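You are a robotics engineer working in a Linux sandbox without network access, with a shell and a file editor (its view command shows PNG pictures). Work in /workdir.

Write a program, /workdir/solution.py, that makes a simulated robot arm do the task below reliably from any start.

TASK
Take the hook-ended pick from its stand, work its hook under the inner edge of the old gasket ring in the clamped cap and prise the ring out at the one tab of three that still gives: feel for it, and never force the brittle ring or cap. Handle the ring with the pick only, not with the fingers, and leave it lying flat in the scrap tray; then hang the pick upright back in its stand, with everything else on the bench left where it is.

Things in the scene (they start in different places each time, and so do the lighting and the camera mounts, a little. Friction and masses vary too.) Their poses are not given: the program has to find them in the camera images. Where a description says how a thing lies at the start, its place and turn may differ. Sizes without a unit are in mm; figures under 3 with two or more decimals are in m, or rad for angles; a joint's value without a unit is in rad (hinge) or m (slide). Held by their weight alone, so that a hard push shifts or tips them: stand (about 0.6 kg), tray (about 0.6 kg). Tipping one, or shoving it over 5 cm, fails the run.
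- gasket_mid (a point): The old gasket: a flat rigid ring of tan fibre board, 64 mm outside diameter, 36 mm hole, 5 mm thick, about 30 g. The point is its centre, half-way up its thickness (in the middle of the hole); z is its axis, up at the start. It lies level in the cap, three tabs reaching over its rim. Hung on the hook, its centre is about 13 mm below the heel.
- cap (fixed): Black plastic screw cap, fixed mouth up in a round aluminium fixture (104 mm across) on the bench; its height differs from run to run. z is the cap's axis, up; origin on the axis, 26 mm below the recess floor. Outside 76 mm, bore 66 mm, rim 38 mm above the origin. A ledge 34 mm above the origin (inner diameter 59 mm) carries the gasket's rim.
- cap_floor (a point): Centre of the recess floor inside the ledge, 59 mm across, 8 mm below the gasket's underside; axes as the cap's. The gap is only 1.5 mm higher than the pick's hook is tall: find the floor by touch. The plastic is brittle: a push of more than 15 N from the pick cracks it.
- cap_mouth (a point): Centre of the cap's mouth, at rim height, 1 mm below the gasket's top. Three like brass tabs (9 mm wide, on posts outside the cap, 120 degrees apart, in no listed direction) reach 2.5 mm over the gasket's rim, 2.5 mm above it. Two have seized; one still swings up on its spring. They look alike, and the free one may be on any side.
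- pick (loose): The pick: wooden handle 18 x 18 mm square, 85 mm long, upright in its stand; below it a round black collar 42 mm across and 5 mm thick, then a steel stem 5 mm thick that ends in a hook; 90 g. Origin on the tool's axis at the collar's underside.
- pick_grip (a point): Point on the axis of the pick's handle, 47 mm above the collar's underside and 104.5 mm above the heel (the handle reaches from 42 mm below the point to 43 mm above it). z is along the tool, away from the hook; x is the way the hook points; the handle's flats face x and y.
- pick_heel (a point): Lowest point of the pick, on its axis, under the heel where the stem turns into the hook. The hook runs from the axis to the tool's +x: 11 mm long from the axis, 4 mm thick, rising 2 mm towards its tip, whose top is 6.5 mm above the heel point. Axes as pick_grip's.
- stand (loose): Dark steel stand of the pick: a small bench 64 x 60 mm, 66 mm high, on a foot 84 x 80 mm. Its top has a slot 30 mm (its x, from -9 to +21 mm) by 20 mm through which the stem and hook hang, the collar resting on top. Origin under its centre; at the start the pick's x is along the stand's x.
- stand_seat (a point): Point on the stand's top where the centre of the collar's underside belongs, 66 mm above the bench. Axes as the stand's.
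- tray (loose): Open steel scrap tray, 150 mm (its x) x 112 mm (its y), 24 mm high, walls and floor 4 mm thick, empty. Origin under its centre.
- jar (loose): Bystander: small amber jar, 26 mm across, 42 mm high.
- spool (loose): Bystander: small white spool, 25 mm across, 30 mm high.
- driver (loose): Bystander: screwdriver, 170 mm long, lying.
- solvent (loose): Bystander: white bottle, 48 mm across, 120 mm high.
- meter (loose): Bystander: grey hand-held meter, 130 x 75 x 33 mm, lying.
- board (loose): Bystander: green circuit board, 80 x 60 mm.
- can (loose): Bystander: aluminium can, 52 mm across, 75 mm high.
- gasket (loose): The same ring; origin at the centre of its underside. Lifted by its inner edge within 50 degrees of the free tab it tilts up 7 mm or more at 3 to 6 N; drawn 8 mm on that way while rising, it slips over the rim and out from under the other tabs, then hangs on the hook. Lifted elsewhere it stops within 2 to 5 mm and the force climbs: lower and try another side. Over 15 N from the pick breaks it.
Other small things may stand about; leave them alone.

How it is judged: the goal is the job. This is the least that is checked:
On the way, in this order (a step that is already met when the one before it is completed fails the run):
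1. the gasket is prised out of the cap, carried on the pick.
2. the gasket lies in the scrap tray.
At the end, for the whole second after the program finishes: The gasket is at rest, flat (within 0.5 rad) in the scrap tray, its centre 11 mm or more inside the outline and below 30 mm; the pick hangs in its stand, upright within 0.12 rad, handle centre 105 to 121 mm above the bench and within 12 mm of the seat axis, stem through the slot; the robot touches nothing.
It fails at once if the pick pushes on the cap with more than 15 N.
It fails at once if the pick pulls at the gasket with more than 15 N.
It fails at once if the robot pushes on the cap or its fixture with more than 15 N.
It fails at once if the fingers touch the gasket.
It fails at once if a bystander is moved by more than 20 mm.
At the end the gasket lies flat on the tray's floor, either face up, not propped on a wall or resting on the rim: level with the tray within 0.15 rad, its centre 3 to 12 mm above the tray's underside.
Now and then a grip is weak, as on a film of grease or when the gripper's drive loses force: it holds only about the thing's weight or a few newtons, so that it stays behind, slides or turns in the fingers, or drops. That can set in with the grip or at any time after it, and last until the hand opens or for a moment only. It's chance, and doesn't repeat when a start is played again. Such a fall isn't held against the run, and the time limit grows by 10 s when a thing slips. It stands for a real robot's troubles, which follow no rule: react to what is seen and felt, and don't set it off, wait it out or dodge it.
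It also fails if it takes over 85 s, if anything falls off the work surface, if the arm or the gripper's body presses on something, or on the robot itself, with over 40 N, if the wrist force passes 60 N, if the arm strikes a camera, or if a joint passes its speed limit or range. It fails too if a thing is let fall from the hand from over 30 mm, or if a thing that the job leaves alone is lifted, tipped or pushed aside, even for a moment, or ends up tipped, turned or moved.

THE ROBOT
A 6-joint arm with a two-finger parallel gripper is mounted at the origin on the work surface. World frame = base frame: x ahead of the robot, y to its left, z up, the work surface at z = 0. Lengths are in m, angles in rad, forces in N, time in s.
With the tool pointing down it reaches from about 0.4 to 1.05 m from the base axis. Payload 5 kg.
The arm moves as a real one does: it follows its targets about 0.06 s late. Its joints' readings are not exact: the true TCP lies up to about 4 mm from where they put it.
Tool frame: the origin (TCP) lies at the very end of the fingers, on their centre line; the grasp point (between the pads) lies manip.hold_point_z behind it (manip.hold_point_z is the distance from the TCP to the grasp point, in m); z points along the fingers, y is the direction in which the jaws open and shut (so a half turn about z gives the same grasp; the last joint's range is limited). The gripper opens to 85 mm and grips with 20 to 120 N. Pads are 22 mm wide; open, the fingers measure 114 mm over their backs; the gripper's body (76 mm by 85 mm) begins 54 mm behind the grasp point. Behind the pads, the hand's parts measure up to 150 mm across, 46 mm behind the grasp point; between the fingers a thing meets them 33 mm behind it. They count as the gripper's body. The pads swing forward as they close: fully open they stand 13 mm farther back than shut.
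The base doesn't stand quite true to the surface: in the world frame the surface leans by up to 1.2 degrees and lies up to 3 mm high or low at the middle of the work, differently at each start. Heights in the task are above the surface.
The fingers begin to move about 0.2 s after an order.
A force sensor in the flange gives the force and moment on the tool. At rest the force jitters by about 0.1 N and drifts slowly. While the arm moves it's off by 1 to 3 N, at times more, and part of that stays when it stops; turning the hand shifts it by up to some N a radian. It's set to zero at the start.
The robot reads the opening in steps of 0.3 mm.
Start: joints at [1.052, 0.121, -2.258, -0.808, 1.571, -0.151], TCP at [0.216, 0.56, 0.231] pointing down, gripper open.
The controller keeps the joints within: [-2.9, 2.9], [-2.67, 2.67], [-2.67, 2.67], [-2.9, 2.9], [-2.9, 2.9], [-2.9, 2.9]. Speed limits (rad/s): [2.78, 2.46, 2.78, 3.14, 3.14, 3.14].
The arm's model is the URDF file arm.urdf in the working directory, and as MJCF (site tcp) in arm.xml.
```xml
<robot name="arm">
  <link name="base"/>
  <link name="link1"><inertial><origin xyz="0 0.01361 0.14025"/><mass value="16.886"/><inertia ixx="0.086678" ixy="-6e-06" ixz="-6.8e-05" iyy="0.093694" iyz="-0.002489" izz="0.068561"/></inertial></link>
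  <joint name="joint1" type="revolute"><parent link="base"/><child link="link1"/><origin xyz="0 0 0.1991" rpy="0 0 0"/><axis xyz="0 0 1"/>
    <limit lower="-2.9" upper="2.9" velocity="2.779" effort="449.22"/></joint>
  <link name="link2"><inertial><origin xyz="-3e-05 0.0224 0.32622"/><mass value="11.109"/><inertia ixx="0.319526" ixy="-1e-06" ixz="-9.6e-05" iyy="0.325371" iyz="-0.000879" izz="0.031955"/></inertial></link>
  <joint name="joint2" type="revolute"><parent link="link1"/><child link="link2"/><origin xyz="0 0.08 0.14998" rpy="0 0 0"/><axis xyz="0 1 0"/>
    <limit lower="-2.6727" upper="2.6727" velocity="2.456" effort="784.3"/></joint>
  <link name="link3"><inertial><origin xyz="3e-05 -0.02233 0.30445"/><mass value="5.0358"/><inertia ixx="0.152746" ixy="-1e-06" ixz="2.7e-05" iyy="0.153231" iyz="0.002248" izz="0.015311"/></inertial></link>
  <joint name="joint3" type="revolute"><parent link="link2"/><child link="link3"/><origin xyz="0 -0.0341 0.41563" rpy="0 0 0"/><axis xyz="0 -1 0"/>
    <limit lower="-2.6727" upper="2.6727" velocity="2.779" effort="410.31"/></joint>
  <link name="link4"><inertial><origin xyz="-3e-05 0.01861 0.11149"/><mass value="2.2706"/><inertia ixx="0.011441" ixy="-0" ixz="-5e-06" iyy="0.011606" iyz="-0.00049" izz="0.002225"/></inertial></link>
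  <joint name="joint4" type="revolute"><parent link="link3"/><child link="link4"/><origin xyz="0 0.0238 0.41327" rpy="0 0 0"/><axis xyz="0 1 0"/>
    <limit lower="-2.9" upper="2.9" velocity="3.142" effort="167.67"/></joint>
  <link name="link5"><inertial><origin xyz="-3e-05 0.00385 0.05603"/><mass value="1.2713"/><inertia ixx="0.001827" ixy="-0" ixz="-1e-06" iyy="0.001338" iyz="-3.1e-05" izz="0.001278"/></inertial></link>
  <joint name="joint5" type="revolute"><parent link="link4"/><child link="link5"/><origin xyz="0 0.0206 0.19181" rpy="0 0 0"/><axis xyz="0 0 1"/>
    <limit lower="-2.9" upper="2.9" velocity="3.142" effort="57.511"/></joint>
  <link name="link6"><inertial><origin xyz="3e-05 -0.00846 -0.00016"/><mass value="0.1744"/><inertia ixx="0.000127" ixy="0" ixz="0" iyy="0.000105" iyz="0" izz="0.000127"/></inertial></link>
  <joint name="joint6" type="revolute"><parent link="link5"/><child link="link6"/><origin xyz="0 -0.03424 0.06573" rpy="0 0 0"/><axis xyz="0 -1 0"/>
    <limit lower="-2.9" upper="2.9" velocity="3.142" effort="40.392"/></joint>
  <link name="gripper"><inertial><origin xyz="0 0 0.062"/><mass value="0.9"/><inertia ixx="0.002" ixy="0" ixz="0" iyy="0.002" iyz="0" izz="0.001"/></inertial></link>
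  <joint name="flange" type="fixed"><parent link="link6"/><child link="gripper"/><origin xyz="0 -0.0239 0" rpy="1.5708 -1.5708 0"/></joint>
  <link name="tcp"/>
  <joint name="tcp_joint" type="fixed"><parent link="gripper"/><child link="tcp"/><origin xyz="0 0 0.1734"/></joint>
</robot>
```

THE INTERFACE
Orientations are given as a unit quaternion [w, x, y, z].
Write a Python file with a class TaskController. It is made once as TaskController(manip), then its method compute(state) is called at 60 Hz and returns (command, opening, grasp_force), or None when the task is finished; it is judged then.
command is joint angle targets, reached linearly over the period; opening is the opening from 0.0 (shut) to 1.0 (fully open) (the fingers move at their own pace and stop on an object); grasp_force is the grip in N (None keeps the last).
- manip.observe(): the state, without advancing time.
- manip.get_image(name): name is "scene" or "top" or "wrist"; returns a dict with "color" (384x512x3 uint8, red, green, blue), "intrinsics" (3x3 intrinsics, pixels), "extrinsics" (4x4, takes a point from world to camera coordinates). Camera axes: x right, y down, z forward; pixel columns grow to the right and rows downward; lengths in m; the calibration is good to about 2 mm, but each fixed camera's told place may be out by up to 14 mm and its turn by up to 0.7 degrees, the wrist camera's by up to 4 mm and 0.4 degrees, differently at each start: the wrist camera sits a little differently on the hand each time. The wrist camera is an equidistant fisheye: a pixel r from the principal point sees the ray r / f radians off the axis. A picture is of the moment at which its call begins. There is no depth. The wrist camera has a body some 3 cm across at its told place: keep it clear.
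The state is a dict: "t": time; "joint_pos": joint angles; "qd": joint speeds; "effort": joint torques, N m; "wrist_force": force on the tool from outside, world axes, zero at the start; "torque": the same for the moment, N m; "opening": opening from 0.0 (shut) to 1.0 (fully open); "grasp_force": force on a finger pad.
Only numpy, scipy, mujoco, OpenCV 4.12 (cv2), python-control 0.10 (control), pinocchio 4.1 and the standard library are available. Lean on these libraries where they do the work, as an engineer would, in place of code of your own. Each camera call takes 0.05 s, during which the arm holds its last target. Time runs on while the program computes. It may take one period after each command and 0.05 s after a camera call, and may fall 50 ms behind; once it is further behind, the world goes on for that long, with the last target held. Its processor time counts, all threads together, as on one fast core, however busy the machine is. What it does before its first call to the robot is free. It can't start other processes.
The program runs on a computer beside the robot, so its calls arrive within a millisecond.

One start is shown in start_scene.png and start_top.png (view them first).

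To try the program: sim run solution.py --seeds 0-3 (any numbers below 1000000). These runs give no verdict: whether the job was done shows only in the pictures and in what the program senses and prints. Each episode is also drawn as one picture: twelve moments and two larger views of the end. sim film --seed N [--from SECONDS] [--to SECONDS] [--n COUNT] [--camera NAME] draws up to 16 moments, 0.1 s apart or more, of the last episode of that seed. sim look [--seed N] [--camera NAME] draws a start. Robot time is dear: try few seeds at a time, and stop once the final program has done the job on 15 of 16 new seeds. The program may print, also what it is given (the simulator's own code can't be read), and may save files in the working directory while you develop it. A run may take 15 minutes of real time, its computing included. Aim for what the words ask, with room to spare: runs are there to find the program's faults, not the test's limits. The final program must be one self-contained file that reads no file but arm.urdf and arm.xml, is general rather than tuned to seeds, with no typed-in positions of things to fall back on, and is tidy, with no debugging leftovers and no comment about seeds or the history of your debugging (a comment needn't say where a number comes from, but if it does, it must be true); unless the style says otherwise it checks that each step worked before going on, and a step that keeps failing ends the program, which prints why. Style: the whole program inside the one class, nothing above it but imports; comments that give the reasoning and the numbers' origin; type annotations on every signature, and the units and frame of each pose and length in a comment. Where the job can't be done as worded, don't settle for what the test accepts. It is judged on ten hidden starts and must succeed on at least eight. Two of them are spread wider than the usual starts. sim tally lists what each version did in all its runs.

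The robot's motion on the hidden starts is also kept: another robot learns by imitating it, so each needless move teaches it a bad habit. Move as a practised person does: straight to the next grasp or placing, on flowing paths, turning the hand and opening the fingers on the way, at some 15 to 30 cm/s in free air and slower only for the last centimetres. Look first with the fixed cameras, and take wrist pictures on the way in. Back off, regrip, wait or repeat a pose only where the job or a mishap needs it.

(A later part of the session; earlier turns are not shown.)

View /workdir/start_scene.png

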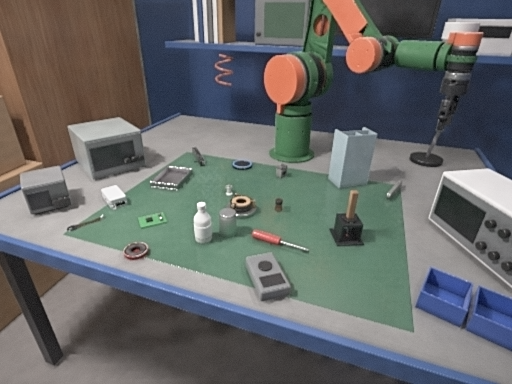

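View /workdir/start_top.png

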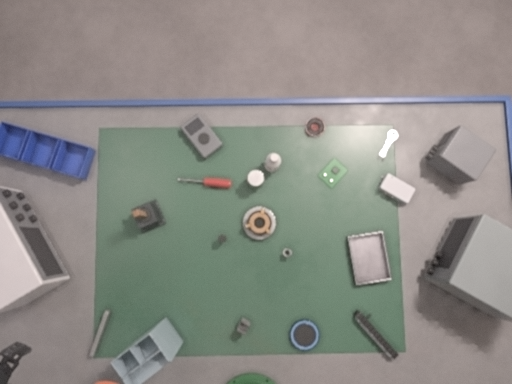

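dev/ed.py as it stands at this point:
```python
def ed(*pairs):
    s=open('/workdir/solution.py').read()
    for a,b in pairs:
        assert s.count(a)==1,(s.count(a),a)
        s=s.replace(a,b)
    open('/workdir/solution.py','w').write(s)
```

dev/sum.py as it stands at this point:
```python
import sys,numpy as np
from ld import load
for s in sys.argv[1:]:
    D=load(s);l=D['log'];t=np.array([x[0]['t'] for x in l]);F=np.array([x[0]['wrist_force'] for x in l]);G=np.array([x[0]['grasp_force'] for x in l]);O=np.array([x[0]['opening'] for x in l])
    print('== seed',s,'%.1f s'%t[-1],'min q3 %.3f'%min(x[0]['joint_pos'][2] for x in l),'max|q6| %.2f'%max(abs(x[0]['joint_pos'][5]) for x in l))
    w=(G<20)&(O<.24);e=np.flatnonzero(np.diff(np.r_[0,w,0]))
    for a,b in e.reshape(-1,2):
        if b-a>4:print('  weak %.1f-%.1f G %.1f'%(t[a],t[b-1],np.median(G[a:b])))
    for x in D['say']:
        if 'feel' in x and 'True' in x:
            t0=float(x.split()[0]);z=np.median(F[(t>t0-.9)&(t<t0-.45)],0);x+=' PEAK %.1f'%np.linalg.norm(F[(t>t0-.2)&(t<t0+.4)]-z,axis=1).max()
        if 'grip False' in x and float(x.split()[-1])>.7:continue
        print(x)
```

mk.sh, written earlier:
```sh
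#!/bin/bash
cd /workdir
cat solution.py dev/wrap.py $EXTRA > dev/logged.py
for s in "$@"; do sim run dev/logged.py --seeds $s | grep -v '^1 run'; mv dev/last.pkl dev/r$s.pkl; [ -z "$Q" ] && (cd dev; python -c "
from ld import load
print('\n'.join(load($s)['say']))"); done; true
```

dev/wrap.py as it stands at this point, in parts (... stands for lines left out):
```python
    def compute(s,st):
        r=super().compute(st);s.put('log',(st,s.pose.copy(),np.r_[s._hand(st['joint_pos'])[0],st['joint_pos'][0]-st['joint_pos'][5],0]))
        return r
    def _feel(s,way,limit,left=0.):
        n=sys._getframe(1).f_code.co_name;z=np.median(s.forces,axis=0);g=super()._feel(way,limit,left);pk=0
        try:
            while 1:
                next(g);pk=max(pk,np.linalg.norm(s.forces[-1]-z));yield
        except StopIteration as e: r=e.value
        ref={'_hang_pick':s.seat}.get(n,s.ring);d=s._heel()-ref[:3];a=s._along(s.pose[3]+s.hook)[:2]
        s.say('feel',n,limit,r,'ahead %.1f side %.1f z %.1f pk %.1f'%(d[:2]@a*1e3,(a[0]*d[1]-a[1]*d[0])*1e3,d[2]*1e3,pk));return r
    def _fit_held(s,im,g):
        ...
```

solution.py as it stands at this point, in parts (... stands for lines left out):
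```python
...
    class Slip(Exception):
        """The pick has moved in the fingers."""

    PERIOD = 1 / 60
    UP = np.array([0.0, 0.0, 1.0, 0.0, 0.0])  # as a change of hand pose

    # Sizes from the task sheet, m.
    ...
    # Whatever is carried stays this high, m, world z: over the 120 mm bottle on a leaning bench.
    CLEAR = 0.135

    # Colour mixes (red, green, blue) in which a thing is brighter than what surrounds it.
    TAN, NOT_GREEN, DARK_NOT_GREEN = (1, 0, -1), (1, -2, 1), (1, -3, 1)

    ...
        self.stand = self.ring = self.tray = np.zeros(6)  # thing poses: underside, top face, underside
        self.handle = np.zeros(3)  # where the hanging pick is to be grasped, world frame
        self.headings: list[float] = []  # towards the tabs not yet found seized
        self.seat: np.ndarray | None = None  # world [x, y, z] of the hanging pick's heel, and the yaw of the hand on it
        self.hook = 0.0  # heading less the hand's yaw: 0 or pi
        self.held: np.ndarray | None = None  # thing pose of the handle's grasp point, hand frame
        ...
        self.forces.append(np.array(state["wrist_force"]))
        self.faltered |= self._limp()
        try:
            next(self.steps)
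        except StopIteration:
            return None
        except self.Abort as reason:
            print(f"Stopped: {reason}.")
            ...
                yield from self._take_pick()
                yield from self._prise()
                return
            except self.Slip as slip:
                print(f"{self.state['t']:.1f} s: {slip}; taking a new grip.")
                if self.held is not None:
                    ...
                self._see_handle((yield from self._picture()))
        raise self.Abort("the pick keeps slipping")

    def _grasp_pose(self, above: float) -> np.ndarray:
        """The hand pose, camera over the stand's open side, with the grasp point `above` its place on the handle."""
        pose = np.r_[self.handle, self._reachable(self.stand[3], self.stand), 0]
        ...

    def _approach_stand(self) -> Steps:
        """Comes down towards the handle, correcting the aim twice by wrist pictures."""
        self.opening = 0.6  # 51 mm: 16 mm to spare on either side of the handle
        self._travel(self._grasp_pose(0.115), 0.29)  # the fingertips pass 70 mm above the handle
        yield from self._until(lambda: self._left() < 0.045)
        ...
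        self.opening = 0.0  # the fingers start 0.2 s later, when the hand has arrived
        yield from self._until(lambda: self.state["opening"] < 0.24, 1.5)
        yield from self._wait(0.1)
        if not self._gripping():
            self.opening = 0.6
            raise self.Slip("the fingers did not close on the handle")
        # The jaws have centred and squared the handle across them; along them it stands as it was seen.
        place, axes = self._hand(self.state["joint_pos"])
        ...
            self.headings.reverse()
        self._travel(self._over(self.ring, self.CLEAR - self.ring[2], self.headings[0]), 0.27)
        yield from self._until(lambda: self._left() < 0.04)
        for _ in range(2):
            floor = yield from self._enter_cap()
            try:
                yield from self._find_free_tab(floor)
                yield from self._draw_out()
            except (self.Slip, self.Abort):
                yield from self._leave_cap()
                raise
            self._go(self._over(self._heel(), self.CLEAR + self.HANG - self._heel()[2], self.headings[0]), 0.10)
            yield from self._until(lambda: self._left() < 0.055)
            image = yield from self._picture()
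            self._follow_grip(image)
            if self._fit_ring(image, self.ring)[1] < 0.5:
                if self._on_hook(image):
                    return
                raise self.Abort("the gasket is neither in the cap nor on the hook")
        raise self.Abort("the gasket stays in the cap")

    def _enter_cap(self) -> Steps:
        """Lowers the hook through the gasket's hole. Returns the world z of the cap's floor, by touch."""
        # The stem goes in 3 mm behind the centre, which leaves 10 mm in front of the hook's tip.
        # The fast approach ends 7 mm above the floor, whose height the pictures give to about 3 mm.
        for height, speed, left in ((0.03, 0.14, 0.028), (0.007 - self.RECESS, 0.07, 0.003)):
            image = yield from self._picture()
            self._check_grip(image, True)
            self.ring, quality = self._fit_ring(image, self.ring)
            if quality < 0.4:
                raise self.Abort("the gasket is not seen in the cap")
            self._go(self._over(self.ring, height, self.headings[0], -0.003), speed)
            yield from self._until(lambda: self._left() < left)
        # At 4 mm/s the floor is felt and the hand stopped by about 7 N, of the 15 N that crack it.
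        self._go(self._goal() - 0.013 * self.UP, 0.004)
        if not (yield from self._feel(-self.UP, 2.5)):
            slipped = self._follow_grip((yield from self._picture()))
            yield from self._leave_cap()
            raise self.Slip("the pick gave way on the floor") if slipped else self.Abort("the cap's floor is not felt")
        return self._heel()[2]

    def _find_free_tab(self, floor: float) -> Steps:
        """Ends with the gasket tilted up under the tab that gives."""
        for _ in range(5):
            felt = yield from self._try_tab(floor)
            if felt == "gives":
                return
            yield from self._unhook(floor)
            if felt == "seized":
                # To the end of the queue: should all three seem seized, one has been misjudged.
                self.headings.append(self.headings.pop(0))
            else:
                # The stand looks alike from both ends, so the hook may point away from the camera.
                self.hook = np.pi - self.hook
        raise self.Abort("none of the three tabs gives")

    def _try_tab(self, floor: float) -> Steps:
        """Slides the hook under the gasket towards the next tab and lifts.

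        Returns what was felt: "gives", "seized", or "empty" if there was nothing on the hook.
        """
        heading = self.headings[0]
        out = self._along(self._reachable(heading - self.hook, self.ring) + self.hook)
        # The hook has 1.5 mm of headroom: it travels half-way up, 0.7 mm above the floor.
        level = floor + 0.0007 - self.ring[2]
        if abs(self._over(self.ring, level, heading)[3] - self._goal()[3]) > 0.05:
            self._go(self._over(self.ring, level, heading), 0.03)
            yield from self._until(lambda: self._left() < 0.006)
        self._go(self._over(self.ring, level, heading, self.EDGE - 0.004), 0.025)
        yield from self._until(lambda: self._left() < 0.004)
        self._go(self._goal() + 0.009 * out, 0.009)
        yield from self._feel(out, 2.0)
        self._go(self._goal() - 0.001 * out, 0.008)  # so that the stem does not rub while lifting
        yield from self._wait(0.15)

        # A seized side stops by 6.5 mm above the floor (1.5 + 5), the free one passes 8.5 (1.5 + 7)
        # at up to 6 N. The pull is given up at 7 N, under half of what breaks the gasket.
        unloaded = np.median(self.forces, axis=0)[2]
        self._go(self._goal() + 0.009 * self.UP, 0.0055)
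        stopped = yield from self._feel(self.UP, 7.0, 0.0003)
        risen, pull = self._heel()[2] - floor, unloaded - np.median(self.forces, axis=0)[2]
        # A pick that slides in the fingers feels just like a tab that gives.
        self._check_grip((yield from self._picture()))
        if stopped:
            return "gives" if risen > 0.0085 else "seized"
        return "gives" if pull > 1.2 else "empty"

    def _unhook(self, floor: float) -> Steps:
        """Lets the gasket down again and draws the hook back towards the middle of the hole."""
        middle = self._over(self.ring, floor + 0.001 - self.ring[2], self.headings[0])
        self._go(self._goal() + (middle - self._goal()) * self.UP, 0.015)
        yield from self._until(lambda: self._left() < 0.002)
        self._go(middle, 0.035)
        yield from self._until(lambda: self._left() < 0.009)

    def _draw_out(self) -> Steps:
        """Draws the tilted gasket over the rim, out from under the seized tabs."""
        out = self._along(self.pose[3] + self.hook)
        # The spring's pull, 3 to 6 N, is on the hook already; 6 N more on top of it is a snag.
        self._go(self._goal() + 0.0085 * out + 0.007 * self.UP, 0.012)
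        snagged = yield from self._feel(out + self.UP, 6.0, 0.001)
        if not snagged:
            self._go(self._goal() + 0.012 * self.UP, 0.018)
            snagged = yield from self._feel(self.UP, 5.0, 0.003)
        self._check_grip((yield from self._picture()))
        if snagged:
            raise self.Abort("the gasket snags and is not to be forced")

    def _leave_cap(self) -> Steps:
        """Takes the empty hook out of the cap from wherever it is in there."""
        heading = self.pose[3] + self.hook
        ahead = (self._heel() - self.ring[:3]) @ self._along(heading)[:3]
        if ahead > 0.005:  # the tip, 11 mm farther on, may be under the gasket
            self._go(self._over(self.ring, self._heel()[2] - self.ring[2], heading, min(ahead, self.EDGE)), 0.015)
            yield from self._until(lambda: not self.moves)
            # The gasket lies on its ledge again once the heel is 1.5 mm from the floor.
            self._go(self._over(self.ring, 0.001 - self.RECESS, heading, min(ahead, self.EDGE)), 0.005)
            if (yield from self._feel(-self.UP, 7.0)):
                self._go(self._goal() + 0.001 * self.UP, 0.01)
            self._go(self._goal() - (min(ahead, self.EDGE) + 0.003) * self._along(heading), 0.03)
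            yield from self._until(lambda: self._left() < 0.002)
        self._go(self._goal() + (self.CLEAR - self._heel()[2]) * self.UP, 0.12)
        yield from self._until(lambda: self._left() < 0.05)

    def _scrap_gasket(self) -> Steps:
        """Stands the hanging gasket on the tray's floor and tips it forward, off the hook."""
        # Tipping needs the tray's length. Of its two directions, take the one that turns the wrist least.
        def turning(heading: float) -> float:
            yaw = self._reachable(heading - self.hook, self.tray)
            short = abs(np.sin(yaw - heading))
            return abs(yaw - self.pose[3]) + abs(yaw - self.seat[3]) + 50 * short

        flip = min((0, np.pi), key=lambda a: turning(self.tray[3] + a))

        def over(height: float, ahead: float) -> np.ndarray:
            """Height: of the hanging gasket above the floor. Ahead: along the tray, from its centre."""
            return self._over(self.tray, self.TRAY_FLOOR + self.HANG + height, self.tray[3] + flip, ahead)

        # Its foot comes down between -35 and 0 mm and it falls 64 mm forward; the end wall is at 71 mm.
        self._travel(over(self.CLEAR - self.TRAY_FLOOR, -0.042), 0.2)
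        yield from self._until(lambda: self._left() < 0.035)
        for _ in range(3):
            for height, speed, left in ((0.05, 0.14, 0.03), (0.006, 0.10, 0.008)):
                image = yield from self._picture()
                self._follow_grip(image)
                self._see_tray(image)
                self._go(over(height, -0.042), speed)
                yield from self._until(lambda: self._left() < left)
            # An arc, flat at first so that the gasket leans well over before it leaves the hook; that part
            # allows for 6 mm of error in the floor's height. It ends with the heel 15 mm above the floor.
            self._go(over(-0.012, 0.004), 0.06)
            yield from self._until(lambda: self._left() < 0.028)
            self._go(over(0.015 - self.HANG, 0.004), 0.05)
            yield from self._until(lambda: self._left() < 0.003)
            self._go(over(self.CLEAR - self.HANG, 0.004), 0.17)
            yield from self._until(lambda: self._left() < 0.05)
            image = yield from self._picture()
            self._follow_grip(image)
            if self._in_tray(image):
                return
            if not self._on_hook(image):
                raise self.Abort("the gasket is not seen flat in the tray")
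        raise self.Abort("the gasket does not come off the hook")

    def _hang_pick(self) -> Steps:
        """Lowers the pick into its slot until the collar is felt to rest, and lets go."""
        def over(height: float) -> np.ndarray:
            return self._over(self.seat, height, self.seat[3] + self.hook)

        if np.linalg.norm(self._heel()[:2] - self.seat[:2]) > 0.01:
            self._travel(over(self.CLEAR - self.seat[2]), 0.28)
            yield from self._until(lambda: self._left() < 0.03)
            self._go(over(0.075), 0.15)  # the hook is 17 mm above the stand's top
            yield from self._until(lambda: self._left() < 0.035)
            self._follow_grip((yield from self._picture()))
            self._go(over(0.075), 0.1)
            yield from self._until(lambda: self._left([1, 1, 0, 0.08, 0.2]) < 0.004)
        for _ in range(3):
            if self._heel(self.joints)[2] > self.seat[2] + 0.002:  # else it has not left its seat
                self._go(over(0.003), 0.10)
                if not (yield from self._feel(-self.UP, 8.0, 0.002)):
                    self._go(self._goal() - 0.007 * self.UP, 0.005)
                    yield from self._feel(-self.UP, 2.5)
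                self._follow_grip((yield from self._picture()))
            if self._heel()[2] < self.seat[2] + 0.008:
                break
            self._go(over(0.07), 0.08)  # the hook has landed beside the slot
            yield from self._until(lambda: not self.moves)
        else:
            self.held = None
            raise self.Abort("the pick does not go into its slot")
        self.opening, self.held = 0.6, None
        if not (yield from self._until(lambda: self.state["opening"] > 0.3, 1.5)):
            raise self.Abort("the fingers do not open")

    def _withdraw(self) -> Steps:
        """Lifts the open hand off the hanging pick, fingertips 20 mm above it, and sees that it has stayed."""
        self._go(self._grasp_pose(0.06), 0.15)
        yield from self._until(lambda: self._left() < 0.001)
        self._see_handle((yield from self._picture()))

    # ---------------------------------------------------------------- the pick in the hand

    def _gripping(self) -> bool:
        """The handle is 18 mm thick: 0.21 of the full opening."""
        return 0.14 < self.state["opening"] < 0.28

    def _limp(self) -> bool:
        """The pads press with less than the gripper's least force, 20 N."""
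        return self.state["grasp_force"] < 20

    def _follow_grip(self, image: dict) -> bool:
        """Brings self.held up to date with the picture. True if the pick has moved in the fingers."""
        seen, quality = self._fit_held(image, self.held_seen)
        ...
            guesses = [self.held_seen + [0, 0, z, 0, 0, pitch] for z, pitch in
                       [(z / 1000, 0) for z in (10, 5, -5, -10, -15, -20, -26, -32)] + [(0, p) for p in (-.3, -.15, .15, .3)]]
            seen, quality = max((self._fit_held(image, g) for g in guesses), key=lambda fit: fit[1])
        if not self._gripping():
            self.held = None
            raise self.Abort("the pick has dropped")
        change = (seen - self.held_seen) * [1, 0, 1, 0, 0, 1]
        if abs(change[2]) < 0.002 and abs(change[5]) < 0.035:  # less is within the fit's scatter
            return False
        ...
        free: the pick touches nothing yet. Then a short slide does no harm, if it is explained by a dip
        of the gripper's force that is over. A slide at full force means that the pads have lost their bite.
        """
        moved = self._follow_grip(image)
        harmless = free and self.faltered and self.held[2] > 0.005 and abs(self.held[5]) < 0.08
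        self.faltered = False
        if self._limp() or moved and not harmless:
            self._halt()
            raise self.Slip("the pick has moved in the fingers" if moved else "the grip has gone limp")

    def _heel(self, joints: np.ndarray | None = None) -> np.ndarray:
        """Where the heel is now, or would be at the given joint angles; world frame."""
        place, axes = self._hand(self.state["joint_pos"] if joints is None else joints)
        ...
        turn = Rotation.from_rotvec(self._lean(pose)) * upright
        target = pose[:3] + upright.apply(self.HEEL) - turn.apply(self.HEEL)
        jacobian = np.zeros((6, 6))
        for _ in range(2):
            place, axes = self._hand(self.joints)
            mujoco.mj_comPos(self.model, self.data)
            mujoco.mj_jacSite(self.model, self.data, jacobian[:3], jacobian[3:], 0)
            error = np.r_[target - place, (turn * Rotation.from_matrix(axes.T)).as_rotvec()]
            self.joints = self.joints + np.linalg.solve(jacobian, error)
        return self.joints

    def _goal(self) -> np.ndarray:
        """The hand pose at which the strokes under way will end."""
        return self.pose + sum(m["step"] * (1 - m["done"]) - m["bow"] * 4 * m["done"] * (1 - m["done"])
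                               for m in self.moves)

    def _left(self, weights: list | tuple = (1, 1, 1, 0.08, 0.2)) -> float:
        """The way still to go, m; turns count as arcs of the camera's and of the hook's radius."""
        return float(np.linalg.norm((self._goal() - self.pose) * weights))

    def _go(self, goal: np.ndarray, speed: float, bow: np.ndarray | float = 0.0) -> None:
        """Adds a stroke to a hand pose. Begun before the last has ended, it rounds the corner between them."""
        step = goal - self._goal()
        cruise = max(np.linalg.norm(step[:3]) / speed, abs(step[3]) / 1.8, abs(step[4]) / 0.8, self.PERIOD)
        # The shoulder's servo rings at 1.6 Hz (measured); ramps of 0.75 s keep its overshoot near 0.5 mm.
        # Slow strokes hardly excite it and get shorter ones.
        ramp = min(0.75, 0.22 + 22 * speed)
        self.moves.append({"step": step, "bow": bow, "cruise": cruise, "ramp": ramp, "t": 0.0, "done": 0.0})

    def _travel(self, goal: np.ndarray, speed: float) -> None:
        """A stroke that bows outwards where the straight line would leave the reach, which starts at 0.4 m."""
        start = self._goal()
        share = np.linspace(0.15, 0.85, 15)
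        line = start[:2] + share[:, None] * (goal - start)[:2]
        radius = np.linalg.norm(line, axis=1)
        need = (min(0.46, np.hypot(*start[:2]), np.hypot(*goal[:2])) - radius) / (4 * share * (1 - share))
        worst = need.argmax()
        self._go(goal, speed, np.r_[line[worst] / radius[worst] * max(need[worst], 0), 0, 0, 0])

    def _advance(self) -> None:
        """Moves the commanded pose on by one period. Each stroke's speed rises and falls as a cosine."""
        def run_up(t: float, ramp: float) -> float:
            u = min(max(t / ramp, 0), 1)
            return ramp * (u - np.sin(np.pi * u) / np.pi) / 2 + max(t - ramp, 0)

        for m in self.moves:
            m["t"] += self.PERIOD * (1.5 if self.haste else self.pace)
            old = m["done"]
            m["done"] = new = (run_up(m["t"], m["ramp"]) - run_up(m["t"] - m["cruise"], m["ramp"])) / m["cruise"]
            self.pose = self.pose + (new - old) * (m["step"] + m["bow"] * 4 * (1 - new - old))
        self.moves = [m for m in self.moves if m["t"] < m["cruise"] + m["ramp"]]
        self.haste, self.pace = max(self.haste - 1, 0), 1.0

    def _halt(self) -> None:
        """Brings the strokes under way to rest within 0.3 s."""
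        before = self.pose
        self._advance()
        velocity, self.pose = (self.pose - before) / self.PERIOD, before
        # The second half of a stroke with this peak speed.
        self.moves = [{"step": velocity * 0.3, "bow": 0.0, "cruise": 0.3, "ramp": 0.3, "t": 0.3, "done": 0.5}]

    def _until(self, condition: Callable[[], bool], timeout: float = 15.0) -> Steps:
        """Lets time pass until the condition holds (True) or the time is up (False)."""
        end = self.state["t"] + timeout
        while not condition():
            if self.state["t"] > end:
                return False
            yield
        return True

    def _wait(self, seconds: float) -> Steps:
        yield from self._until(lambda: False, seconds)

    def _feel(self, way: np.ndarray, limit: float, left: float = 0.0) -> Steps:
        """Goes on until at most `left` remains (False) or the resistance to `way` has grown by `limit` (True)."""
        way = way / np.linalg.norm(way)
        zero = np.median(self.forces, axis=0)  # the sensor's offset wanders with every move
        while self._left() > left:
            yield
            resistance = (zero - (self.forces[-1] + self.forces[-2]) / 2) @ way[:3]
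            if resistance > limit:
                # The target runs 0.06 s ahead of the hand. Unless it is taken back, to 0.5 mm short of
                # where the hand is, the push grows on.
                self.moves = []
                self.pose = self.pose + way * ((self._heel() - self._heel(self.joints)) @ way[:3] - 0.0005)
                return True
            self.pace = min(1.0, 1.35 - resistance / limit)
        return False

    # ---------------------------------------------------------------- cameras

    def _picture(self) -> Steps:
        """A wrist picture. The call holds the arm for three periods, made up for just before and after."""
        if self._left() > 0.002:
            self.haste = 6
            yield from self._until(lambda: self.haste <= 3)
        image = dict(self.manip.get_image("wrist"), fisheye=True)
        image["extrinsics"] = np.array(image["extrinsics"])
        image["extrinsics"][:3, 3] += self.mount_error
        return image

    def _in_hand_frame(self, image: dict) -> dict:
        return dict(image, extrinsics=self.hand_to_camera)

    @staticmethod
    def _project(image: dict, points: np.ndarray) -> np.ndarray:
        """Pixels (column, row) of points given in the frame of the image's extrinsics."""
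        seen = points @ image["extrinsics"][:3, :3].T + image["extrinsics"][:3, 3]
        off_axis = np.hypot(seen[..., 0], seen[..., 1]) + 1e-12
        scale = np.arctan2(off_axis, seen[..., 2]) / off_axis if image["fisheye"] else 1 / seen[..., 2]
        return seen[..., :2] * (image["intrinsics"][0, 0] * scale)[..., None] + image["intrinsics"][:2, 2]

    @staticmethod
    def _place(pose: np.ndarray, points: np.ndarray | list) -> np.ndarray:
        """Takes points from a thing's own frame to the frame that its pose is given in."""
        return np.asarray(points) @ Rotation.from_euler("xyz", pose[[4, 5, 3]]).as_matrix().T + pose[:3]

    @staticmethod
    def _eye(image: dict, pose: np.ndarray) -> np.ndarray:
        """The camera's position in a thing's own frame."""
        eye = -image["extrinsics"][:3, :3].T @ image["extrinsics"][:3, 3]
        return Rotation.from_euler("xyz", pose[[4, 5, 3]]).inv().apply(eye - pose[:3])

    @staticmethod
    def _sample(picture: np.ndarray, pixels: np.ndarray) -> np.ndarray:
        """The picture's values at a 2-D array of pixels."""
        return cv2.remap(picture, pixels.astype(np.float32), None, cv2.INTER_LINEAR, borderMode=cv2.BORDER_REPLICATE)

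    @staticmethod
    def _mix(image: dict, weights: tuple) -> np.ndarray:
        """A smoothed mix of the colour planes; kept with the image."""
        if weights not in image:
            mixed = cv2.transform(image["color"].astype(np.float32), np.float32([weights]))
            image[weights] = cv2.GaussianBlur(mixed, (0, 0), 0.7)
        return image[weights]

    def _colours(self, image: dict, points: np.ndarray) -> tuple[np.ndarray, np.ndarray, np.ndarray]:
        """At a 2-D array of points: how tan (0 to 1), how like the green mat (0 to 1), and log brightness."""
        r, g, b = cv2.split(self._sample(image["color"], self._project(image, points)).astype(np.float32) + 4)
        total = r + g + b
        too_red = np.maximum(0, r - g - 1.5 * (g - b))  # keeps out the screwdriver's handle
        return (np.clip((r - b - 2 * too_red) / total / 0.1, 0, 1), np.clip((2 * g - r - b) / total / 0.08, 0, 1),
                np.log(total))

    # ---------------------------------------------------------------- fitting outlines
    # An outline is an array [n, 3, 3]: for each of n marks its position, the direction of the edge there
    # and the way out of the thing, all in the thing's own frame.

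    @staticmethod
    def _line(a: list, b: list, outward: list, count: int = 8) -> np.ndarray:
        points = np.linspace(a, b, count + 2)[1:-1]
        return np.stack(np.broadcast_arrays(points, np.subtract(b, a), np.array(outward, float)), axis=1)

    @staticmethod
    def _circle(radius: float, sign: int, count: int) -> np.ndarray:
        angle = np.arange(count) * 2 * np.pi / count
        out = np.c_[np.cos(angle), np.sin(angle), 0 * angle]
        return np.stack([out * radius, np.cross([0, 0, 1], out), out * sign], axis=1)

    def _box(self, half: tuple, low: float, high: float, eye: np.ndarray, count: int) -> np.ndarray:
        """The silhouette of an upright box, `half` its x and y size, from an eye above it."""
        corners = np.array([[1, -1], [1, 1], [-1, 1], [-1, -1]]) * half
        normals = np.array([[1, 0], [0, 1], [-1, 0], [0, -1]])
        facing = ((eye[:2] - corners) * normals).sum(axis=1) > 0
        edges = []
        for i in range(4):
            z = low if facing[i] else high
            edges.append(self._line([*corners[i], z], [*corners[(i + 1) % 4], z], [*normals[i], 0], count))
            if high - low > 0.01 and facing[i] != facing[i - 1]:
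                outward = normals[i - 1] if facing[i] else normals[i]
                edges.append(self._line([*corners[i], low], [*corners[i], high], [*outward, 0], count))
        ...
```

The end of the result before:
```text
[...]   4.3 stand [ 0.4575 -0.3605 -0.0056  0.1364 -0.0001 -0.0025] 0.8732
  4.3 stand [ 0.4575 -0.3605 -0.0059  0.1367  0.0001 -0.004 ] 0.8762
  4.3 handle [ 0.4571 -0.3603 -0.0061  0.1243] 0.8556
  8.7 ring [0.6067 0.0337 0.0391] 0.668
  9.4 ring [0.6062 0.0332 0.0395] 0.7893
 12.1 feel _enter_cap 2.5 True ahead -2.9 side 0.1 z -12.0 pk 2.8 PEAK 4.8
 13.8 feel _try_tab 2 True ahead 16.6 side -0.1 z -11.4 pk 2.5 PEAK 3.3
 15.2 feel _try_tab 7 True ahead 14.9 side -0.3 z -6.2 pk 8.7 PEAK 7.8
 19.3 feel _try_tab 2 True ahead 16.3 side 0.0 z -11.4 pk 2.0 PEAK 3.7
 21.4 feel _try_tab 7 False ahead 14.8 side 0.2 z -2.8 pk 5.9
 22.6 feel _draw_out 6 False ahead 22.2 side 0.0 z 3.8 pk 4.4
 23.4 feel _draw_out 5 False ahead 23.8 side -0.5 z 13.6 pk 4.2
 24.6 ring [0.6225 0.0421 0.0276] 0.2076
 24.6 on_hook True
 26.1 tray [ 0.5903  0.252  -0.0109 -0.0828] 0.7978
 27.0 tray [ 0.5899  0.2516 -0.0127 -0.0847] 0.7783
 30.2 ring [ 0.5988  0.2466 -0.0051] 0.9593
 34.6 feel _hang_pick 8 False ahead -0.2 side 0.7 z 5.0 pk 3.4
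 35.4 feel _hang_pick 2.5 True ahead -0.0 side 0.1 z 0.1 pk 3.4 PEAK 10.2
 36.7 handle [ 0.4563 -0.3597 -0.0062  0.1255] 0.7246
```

```bash
cd /workdir; cp solution.py dev/v2_solution.py; python - <<'E'
import sys;sys.path.insert(0,'dev')
from ed import ed
s=open('solution.py').read()
def between(a,b): return s[s.index(a):s.index(b)]
ed(('''    PERIOD = 1 / 60
''','''    class Drop(Abort):
        """The pick is no longer between the fingers."""

    PERIOD = 1 / 60
'''),
('''        try:
            next(self.steps)
''','''        try:
            if self.held is not None and self.state["opening"] < 0.1:
                self.held, self.opening = None, self.WIDE
                self._halt()
                self.steps.throw(self.Drop("the pick has dropped"))
            else:
                next(self.steps)
'''),
('''    # Colour mixes''','''    WIDE = 0.6  # opening about the handle: 51 mm, 16 mm to spare on either side

    # Colour mixes'''),
('''        self.seat: np''','''        self.floor: float | None = None  # world z of the cap's floor, once it has been felt
        self.seat: np'''),
('self.opening = 0.6  # 51 mm: 16 mm to spare on either side of the handle','self.opening = self.WIDE'),
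('''        if not self._gripping():
            self.opening = 0.6
''','''        if not 0.14 < self.state["opening"] < 0.28:  # the handle's 18 mm are 0.21
            self.opening = self.WIDE
'''),
(between('    def _gripping(','    def _limp('),''),
(between('            except self.Slip as slip:','    def _grasp_pose('),'''            except (self.Slip, self.Drop) as mishap:
                print(f"{self.state['t']:.1f} s: {mishap}; taking a new grip at the stand.")
            if self.held is not None:
                yield from self._hang_pick()
            # A pick that dropped while its stem was in the slot hangs there again; elsewhere it is lost.
            yield from self._until(lambda: self.state["opening"] > 0.55 and not self.moves, 1.5)
            self._see_handle((yield from self._picture()))
            if np.linalg.norm(self.pose[:2] - self.handle[:2]) > 0.012:
                self._go(self._grasp_pose(0.06), 0.15)
                yield from self._until(lambda: self._left() < 0.01)
        raise self.Abort("the pick keeps slipping")

'''),
(between('        for _ in range(2):\n            floor =','    def _scrap_gasket('),'''        for _ in range(2):
            yield from self._enter_cap()
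            try:
                yield from self._work_loose()
            except (self.Slip, self.Abort):
                if self.held is not None:
                    yield from self._leave_cap()
                raise
            # Straight up: the gasket's far edge trails across the cap and keeps it in the crook of the hook.
            self._go(self._over(self._heel(), self.CLEAR + self.HANG - self._heel()[2], self.headings[0]), 0.10)
            yield from self._until(lambda: self._left() < 0.055)
            image = yield from self._picture()
            self._follow_grip(image)
            if self._fit_ring(image, self.ring)[1] < 0.5:
                if self._on_hook(image):
                    return
                raise self.Abort("the gasket is neither in the cap nor on the hook")
        raise self.Abort("the gasket stays in the cap")

    def _in_cap(self, height: float, ahead: float = 0.0) -> np.ndarray:
        """The hand pose with the heel `height` above the cap's floor, `ahead` of the centre towards the present tab."""
        floor = self.ring[2] - self.RECESS if self.floor is None else self.floor
        return self._over(np.r_[self.ring[:2], floor], height, self.headings[0], ahead)

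    def _ahead(self) -> float:
        """How far the heel is from the gasket's centre, in the hook's direction."""
        return (self._heel() - self.ring[:3]) @ self._along(self.pose[3] + self.hook)[:3]

    def _enter_cap(self) -> Steps:
        """Lowers the hook into the gasket's hole, correcting the aim twice by wrist pictures."""
        # The stem goes in 3 mm behind the centre, which leaves 10 mm in front of the hook's tip. It stops
        # 7 mm above the floor, whose height the pictures give to about 3 mm.
        for height, speed, left in ((0.043, 0.14, 0.028), (0.007, 0.07, 0.003)):
            image = yield from self._picture()
            self._check_grip(image, True)
            self.ring, quality = self._fit_ring(image, self.ring)
            if quality < 0.4:
                raise self.Abort("the gasket is not seen in the cap")
            yield from self._lower(lambda: self._in_cap(height, -0.003), speed, left)

    def _work_loose(self) -> Steps:
        """From the hook in the hole to the gasket out from under the tabs."""
        for renewals_left in (2, 1, 0):
            try:
                yield from self._touch_floor()
                yield from self._find_free_tab()
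                yield from self._draw_out()
                return
            except self.Slip as slip:
                if not renewals_left:
                    raise
                print(f"{self.state['t']:.1f} s: {slip}; taking a new grip in the cap.")
            yield from self._regrip_in_cap()

    def _touch_floor(self) -> Steps:
        # At 4 mm/s the hand is stopped by about 6 N, of the 15 N that crack the floor.
        self._go(self._in_cap(-0.006, -0.003), 0.004)
        felt = yield from self._feel(-self.UP, 2.5)
        if not felt or self.faltered:
            self._check_grip((yield from self._picture()))
        if not felt:
            raise self.Abort("the cap's floor is not felt")
        if self.floor is None:
            self.floor = self._heel()[2]
        # The floor stays where it is, so a later touch tells how far a new grip is from where it seems.
        self.held[2] += self.floor - self._heel()[2]

    def _find_free_tab(self) -> Steps:
        """Ends with the gasket tilted up under the tab that gives."""
        for _ in range(5):
            felt = yield from self._try_tab()
            if felt == "gives":
                return
            # Let the gasket down, and start turning as the hook comes back out from under it.
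            self._go(self._goal() + (self._in_cap(0.001) - self._goal()) * self.UP, 0.015)
            yield from self._until(lambda: self._left() < 0.002)
            self._go(self._in_cap(0.001), 0.035)
            yield from self._until(lambda: self._left() < 0.009)
            if felt == "seized":
                # To the end of the queue: should all three seem seized, one has been misjudged.
                self.headings.append(self.headings.pop(0))
            else:
                # The stand looks alike from both ends, so the hook may point away from the camera.
                self.hook = np.pi - self.hook
            self._go(self._in_cap(0.001), 0.03)
            yield from self._until(lambda: self._left() < 0.006)
        raise self.Abort("none of the three tabs gives")

    def _try_tab(self) -> Steps:
        """Slides the hook under the gasket towards the present tab and lifts.

        Returns what was felt: "gives", "seized", or "empty" if there was nothing on the hook.
        """
        # The hook has 1.5 mm of headroom: it travels half-way up. The last millimetres, until the stem
        # meets the hole's edge, go by touch.
        self._go(self._in_cap(0.0007, self.EDGE - 0.004), 0.025)
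        yield from self._until(lambda: self._left() < 0.004)
        out = self._along(self._goal()[3] + self.hook)
        self._go(self._goal() + 0.009 * out, 0.009)
        yield from self._feel(out, 2.0)
        self._go(self._goal() - 0.001 * out, 0.008)  # so that the stem does not rub while lifting
        yield from self._wait(0.15)

        # A seized side stops by 6.5 mm above the floor (1.5 + 5), the free one passes 8.5 (1.5 + 7)
        # at up to 6 N. The pull is given up at 7 N, under half of what breaks the gasket.
        unloaded = np.median(self.forces, axis=0)[2]
        self._go(self._goal() + 0.009 * self.UP, 0.0055)
        stopped = yield from self._feel(self.UP, 7.0, 0.0003)
        risen, pull = self._heel()[2] - self.floor, unloaded - np.median(self.forces, axis=0)[2]
        # A pick that slides in the fingers feels just like a tab that gives.
        self._check_grip((yield from self._picture()))
        if stopped:
            return "gives" if risen > 0.0085 else "seized"
        return "gives" if pull > 1.2 else "empty"

    def _draw_out(self) -> Steps:
        """Draws the tilted gasket over the rim, out from under the seized tabs."""
        out = self._along(self.pose[3] + self.hook)
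        # The spring's pull, 3 to 6 N, is on the hook already; 5 or 6 N more on top of it is a snag.
        self._go(self._goal() + 0.0085 * out + 0.007 * self.UP, 0.013)
        snagged = yield from self._feel(out + self.UP, 6.0, 0.0015)
        if not snagged:
            self._go(self._goal() + 0.013 * self.UP, 0.02)
            snagged = yield from self._feel(self.UP, 5.0, 0.003)
        slipped = self._follow_grip((yield from self._picture()))
        if slipped and (snagged or self._heel()[2] < self.floor + 0.02):
            self._halt()
            raise self.Slip("the pick has stayed behind")
        if snagged:
            raise self.Abort("the gasket snags and is not to be forced")

    def _set_down(self) -> Steps:
        """Stands the heel on the cap's floor, from wherever it is in the cap, and lets the gasket back down."""
        ahead = np.clip(self._ahead(), -0.003, self.EDGE - 0.001)
        height = self._heel()[2] - (self.ring[2] - self.RECESS if self.floor is None else self.floor)
        self._go(self._in_cap(max(height, 0.002), ahead), 0.015)
        yield from self._until(lambda: self._left() < 0.001)
        self._go(self._in_cap(-0.004, ahead), 0.005)
        yield from self._feel(-self.UP, 7.0 if height > 0.003 else 3.0)

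    def _regrip_in_cap(self) -> Steps:
        """Opens and shuts the hand about the pick while it stands on the floor: safer than carrying it loosely."""
        yield from self._set_down()
        self._follow_grip((yield from self._picture()))
        # Standing on its heel the pick topples with a time constant of about 0.1 s, so the fingers only
        # part for a moment. The heel stays where it is.
        self.opening = self.WIDE
        yield from self._wait(0.07)
        self.opening = 0.0
        yield from self._wait(0.5)
        self.held_seen = self._find_held((yield from self._picture()))
        self.faltered = False
        self._go(self._goal() + 0.001 * self.UP - (self._ahead() + 0.003) * self._along(self.pose[3] + self.hook), 0.03)
        yield from self._until(lambda: self._left() < 0.003)
        self._go(self._goal() + 0.002 * self.UP, 0.01)
        yield from self._until(lambda: not self.moves)

    def _leave_cap(self) -> Steps:
        """Takes the empty hook out of the cap."""
        if self._ahead() > 0.005:  # the tip, 11 mm farther on, may be under the gasket
            yield from self._set_down()
            self._go(self._goal() + 0.0005 * self.UP - (self._ahead() + 0.003) * self._along(self.pose[3] + self.hook), 0.03)
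            yield from self._until(lambda: self._left() < 0.002)
        self._go(self._goal() + (self.CLEAR - self._heel()[2]) * self.UP, 0.12)
        yield from self._until(lambda: self._left() < 0.05)

'''),
('''                self._go(over(height, -0.042), speed)
                yield from self._until(lambda: self._left() < left)
''','''                yield from self._lower(lambda: over(height, -0.042), speed, left)
'''),
('''            self._go(over(0.015 - self.HANG, 0.004), 0.05)
            yield from self._until(lambda: self._left() < 0.003)
''','''            self._go(over(0.015 - self.HANG, 0.004), 0.05)
            yield from self._feel(-self.UP, 6.0, 0.003)
'''),
(between('    def _hang_pick(','    def _withdraw('),'''    def _hang_pick(self) -> Steps:
        """Takes the pick back to its stand and lets go."""
        try:
            yield from self._seat_pick()
        except self.Drop:
            # If that was over the slot, it hangs as it should.
            yield from self._until(lambda: not self.moves)
            self._see_handle((yield from self._picture()))
        self.opening, self.held = self.WIDE, None
        if not (yield from self._until(lambda: self.state["opening"] > 0.3, 1.5)):
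            raise self.Abort("the fingers do not open")

    def _seat_pick(self) -> Steps:
        """Lowers the pick through its slot, to where it was taken from, until the collar is felt to rest."""
        def over(height: float) -> np.ndarray:
            return self._over(self.seat, height, self.seat[3] + self.hook)

        if np.linalg.norm(self._heel()[:2] - self.seat[:2]) > 0.01 and self._heel()[2] > self.seat[2] + self.STEM:
            self._travel(over(self.CLEAR - self.seat[2]), 0.28)
            yield from self._until(lambda: self._left() < 0.03)
            self._go(over(0.075), 0.15)  # the hook is 17 mm above the stand's top
            yield from self._until(lambda: self._left() < 0.04)
            if self._follow_grip((yield from self._picture())):
                self._go(over(0.075), 0.1)
            yield from self._until(lambda: self._left([1, 1, 0, 0.08, 0.2]) < 0.004)
        for _ in range(3):
            if self._heel(self.joints)[2] > self.seat[2] + 0.002:  # else it has not left its seat
                if not (yield from self._lower(lambda: over(0.003), 0.10, 0.002)):
                    self._go(self._goal() - 0.007 * self.UP, 0.005)
                    yield from self._feel(-self.UP, 2.5)
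                self._follow_grip((yield from self._picture()))
            if self._heel()[2] < self.seat[2] + 0.008:
                return
            self._go(over(0.07), 0.08)  # the hook has landed beside the slot
            yield from self._until(lambda: not self.moves)
        raise self.Abort("the pick does not go into its slot")

'''),
(between('    def _follow_grip(','        change = (seen'),'''    def _find_held(self, image: dict) -> np.ndarray:
        """The handle's thing pose as the camera sees it, hand frame; sought farther afield if it has moved much."""
        seen, quality = self._fit_held(image, self.held_seen)
        if quality < 0.6:
            slides = [[0, 0, z / 1000, 0, 0, 0] for z in (9, 4, -5, -10, -15, -21, -27, -33)]
            pivots = [[0, 0, 0, 0, 0, pitch] for pitch in (-0.3, -0.2, -0.1, 0.1, 0.2, 0.3)]
            seen = max((self._fit_held(image, self.held_seen + change) for change in slides + pivots),
                       key=lambda fit: fit[1])[0]
        return seen

    def _follow_grip(self, image: dict) -> bool:
        """Brings self.held up to date with the picture. True if the pick has moved in the fingers."""
        seen, self.faltered = self._find_held(image), False
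'''),
('''        moved = self._follow_grip(image)
        harmless = free and self.faltered and self.held[2] > 0.005 and abs(self.held[5]) < 0.08
        self.faltered = False
''','''        explained = free and self.faltered
        moved = self._follow_grip(image)
        harmless = explained and self.held[2] > 0.005 and abs(self.held[5]) < 0.08
'''),
('''    def _heel(self,''','''    def _lower(self, goal: Callable[[], np.ndarray], speed: float, left: float) -> Steps:
        """Lowers the pick to within `left` of a hand pose (False), unless it meets something first (True)."""
        def recovered() -> bool:
            return self.faltered and not self._limp()

        while True:
            self._go(goal(), speed)
            met = yield from self._feel(-self.UP, 7.0, left, recovered)
            if met or not recovered():
                return met
            # After a dip of the grip the pick may reach lower, and is held hard again: look before going on.
            self._halt()
            self._follow_grip((yield from self._picture()))

    def _heel(self,'''),
('left: float = 0.0) -> Steps:','left: float = 0.0, stop: Callable[[], bool] = bool) -> Steps:'),
('''        """Goes on until at most `left` remains (False) or the resistance to `way` has grown by `limit` (True)."""
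''','''        """Goes on until the resistance to `way` has grown by `limit` (True), or `left` remains or `stop` holds."""
'''),
('while self._left() > left:','while self._left() > left and not stop():'),
)
s=open('dev/wrap.py').read()
s=s.replace("def _feel(s,way,limit,left=0.):","def _feel(s,way,limit,*a):").replace("super()._feel(way,limit,left)","super()._feel(way,limit,*a)").replace("{'_hang_pick':s.seat}","{'_seat_pick':s.seat}")
s=s.replace("        ref={","        if n=='_lower' and not r:return r\n        ref={")
open('dev/wrap.py','w').write(s)
E
cat > dev/inj.py <<'E'

_L=TaskController
class TaskController(_L):
    """slackens the fingers during the first lift test, so that the pick stays behind"""
    n=0;slack=False
    def _feel(s,way,limit,*a):
        if limit==7.0 and way[2]>0 and s.n==0: s.n=1;s.slack=True
        return (yield from super()._feel(way,limit,*a))
    def compute(s,st):
        r=super().compute(st)
        if r is None:return r
        if r[1]>.3:s.slack=False
        return (r[0],.2115,r[2]) if s.slack else r
E
EXTRA=dev/inj.py Q=1 dev/mk.sh 15; python dev/sum.py 15; python dev/show.py 15 8 26
```

View /workdir/dev/z.png

View /workdir/dev/f.png

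```text
seed 15: ran (44.07 s)
  peaks (forces smoothed over 0.04 s; joint_speed as a share of its limit): {'wrist_N': 10.81, 'joint_speed': 0.57}
  printed:
    6.1 s: the pick has moved in the fingers; taking a new grip at the stand.
    18.7 s: the grip has gone limp; taking a new grip in the cap.
    Stopped: the gasket snags and is not to be forced.
seed 15 drawn, picture: /workdir/pics/film_34_15.png
== seed 15 42.7 s min q3 -2.570 max|q6| 1.40
  weak 17.7-20.5 G 13.6
  0.0 ring [0.5162 0.0409 0.045 ] 0.6291
  0.0 tray [0.5651 0.2135 0.0002 0.1145] 0.8364
  3.4 stand [ 0.6536 -0.1832 -0.0107  0.1177  0.013   0.0085] 0.7446
  3.4 stand [ 0.6531 -0.1831 -0.0153  0.1309  0.0117  0.0027] 0.724
  3.4 stand [ 0.653  -0.1844 -0.0168 -1.365  -0.0015  0.0047] 0.5358
  4.1 stand [ 0.6509 -0.1796 -0.0179  0.1161  0.0176  0.0034] 0.8748
  4.1 stand [ 0.6509 -0.1795 -0.0173  0.1183  0.0197  0.0047] 0.8863
  4.1 handle [ 0.6504 -0.1795 -0.0175  0.1098] 0.8858
  6.1    grip True [-2.2 14.7] 0.8183
  7.1 feel _feel 7 False ahead 107.4 side -237.2 z -48.9 pk 4.2
  8.3 feel _feel 2.5 True ahead 107.9 side -237.4 z -56.2 pk 4.3 PEAK 12.2
  8.8 handle [ 0.6492 -0.18   -0.017   0.0945] 0.6902
 11.8 ring [0.5124 0.0368 0.0326] 0.6904
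 12.6 feel _feel 7 False ahead 0.4 side -1.5 z 64.1 pk 3.8
 12.6 ring [0.5139 0.0337 0.0268] 0.7162
 13.7 feel _feel 7 False ahead -3.0 side 1.5 z -3.7 pk 2.7
 15.8 feel _feel 2.5 True ahead -3.0 side -0.1 z -13.3 pk 3.1 PEAK 4.7
 17.3 feel _feel 2 True ahead 14.9 side 0.0 z -12.6 pk 2.1 PEAK 3.3
 18.7 feel _feel 7 True ahead 13.4 side 0.3 z -7.5 pk 8.2 PEAK 9.5
 20.2 feel _feel 7 True ahead 13.4 side -0.1 z -13.4 pk 7.4 PEAK 8.0
 23.5 feel _feel 2.5 True ahead -3.0 side 0.0 z -13.4 pk 2.7 PEAK 5.3
 24.9 feel _feel 2 True ahead 14.6 side -0.0 z -12.6 pk 2.3 PEAK 2.9
 26.3 feel _feel 7 True ahead 13.1 side 0.2 z -7.3 pk 7.5 PEAK 8.3
 29.9 feel _feel 2 True ahead 11.9 side -0.1 z -12.7 pk 2.0 PEAK 3.4
 32.0 feel _feel 7 False ahead 10.1 side -0.2 z -4.3 pk 5.3
 32.7 feel _feel 6 True ahead 12.4 side -0.1 z -1.5 pk 7.6 PEAK 8.3
 35.7 feel _feel 7 True ahead 12.5 side 0.0 z -13.5 pk 8.2 PEAK 4.8
 40.7 feel _feel 7 False ahead 110.3 side -230.2 z -31.1 pk 2.3
 41.4 feel _feel 2.5 True ahead 111.1 side -230.7 z -35.2 pk 1.4 PEAK 5.8
 42.7 handle [ 0.6524 -0.1796 -0.0175  0.0892] 0.8132
```

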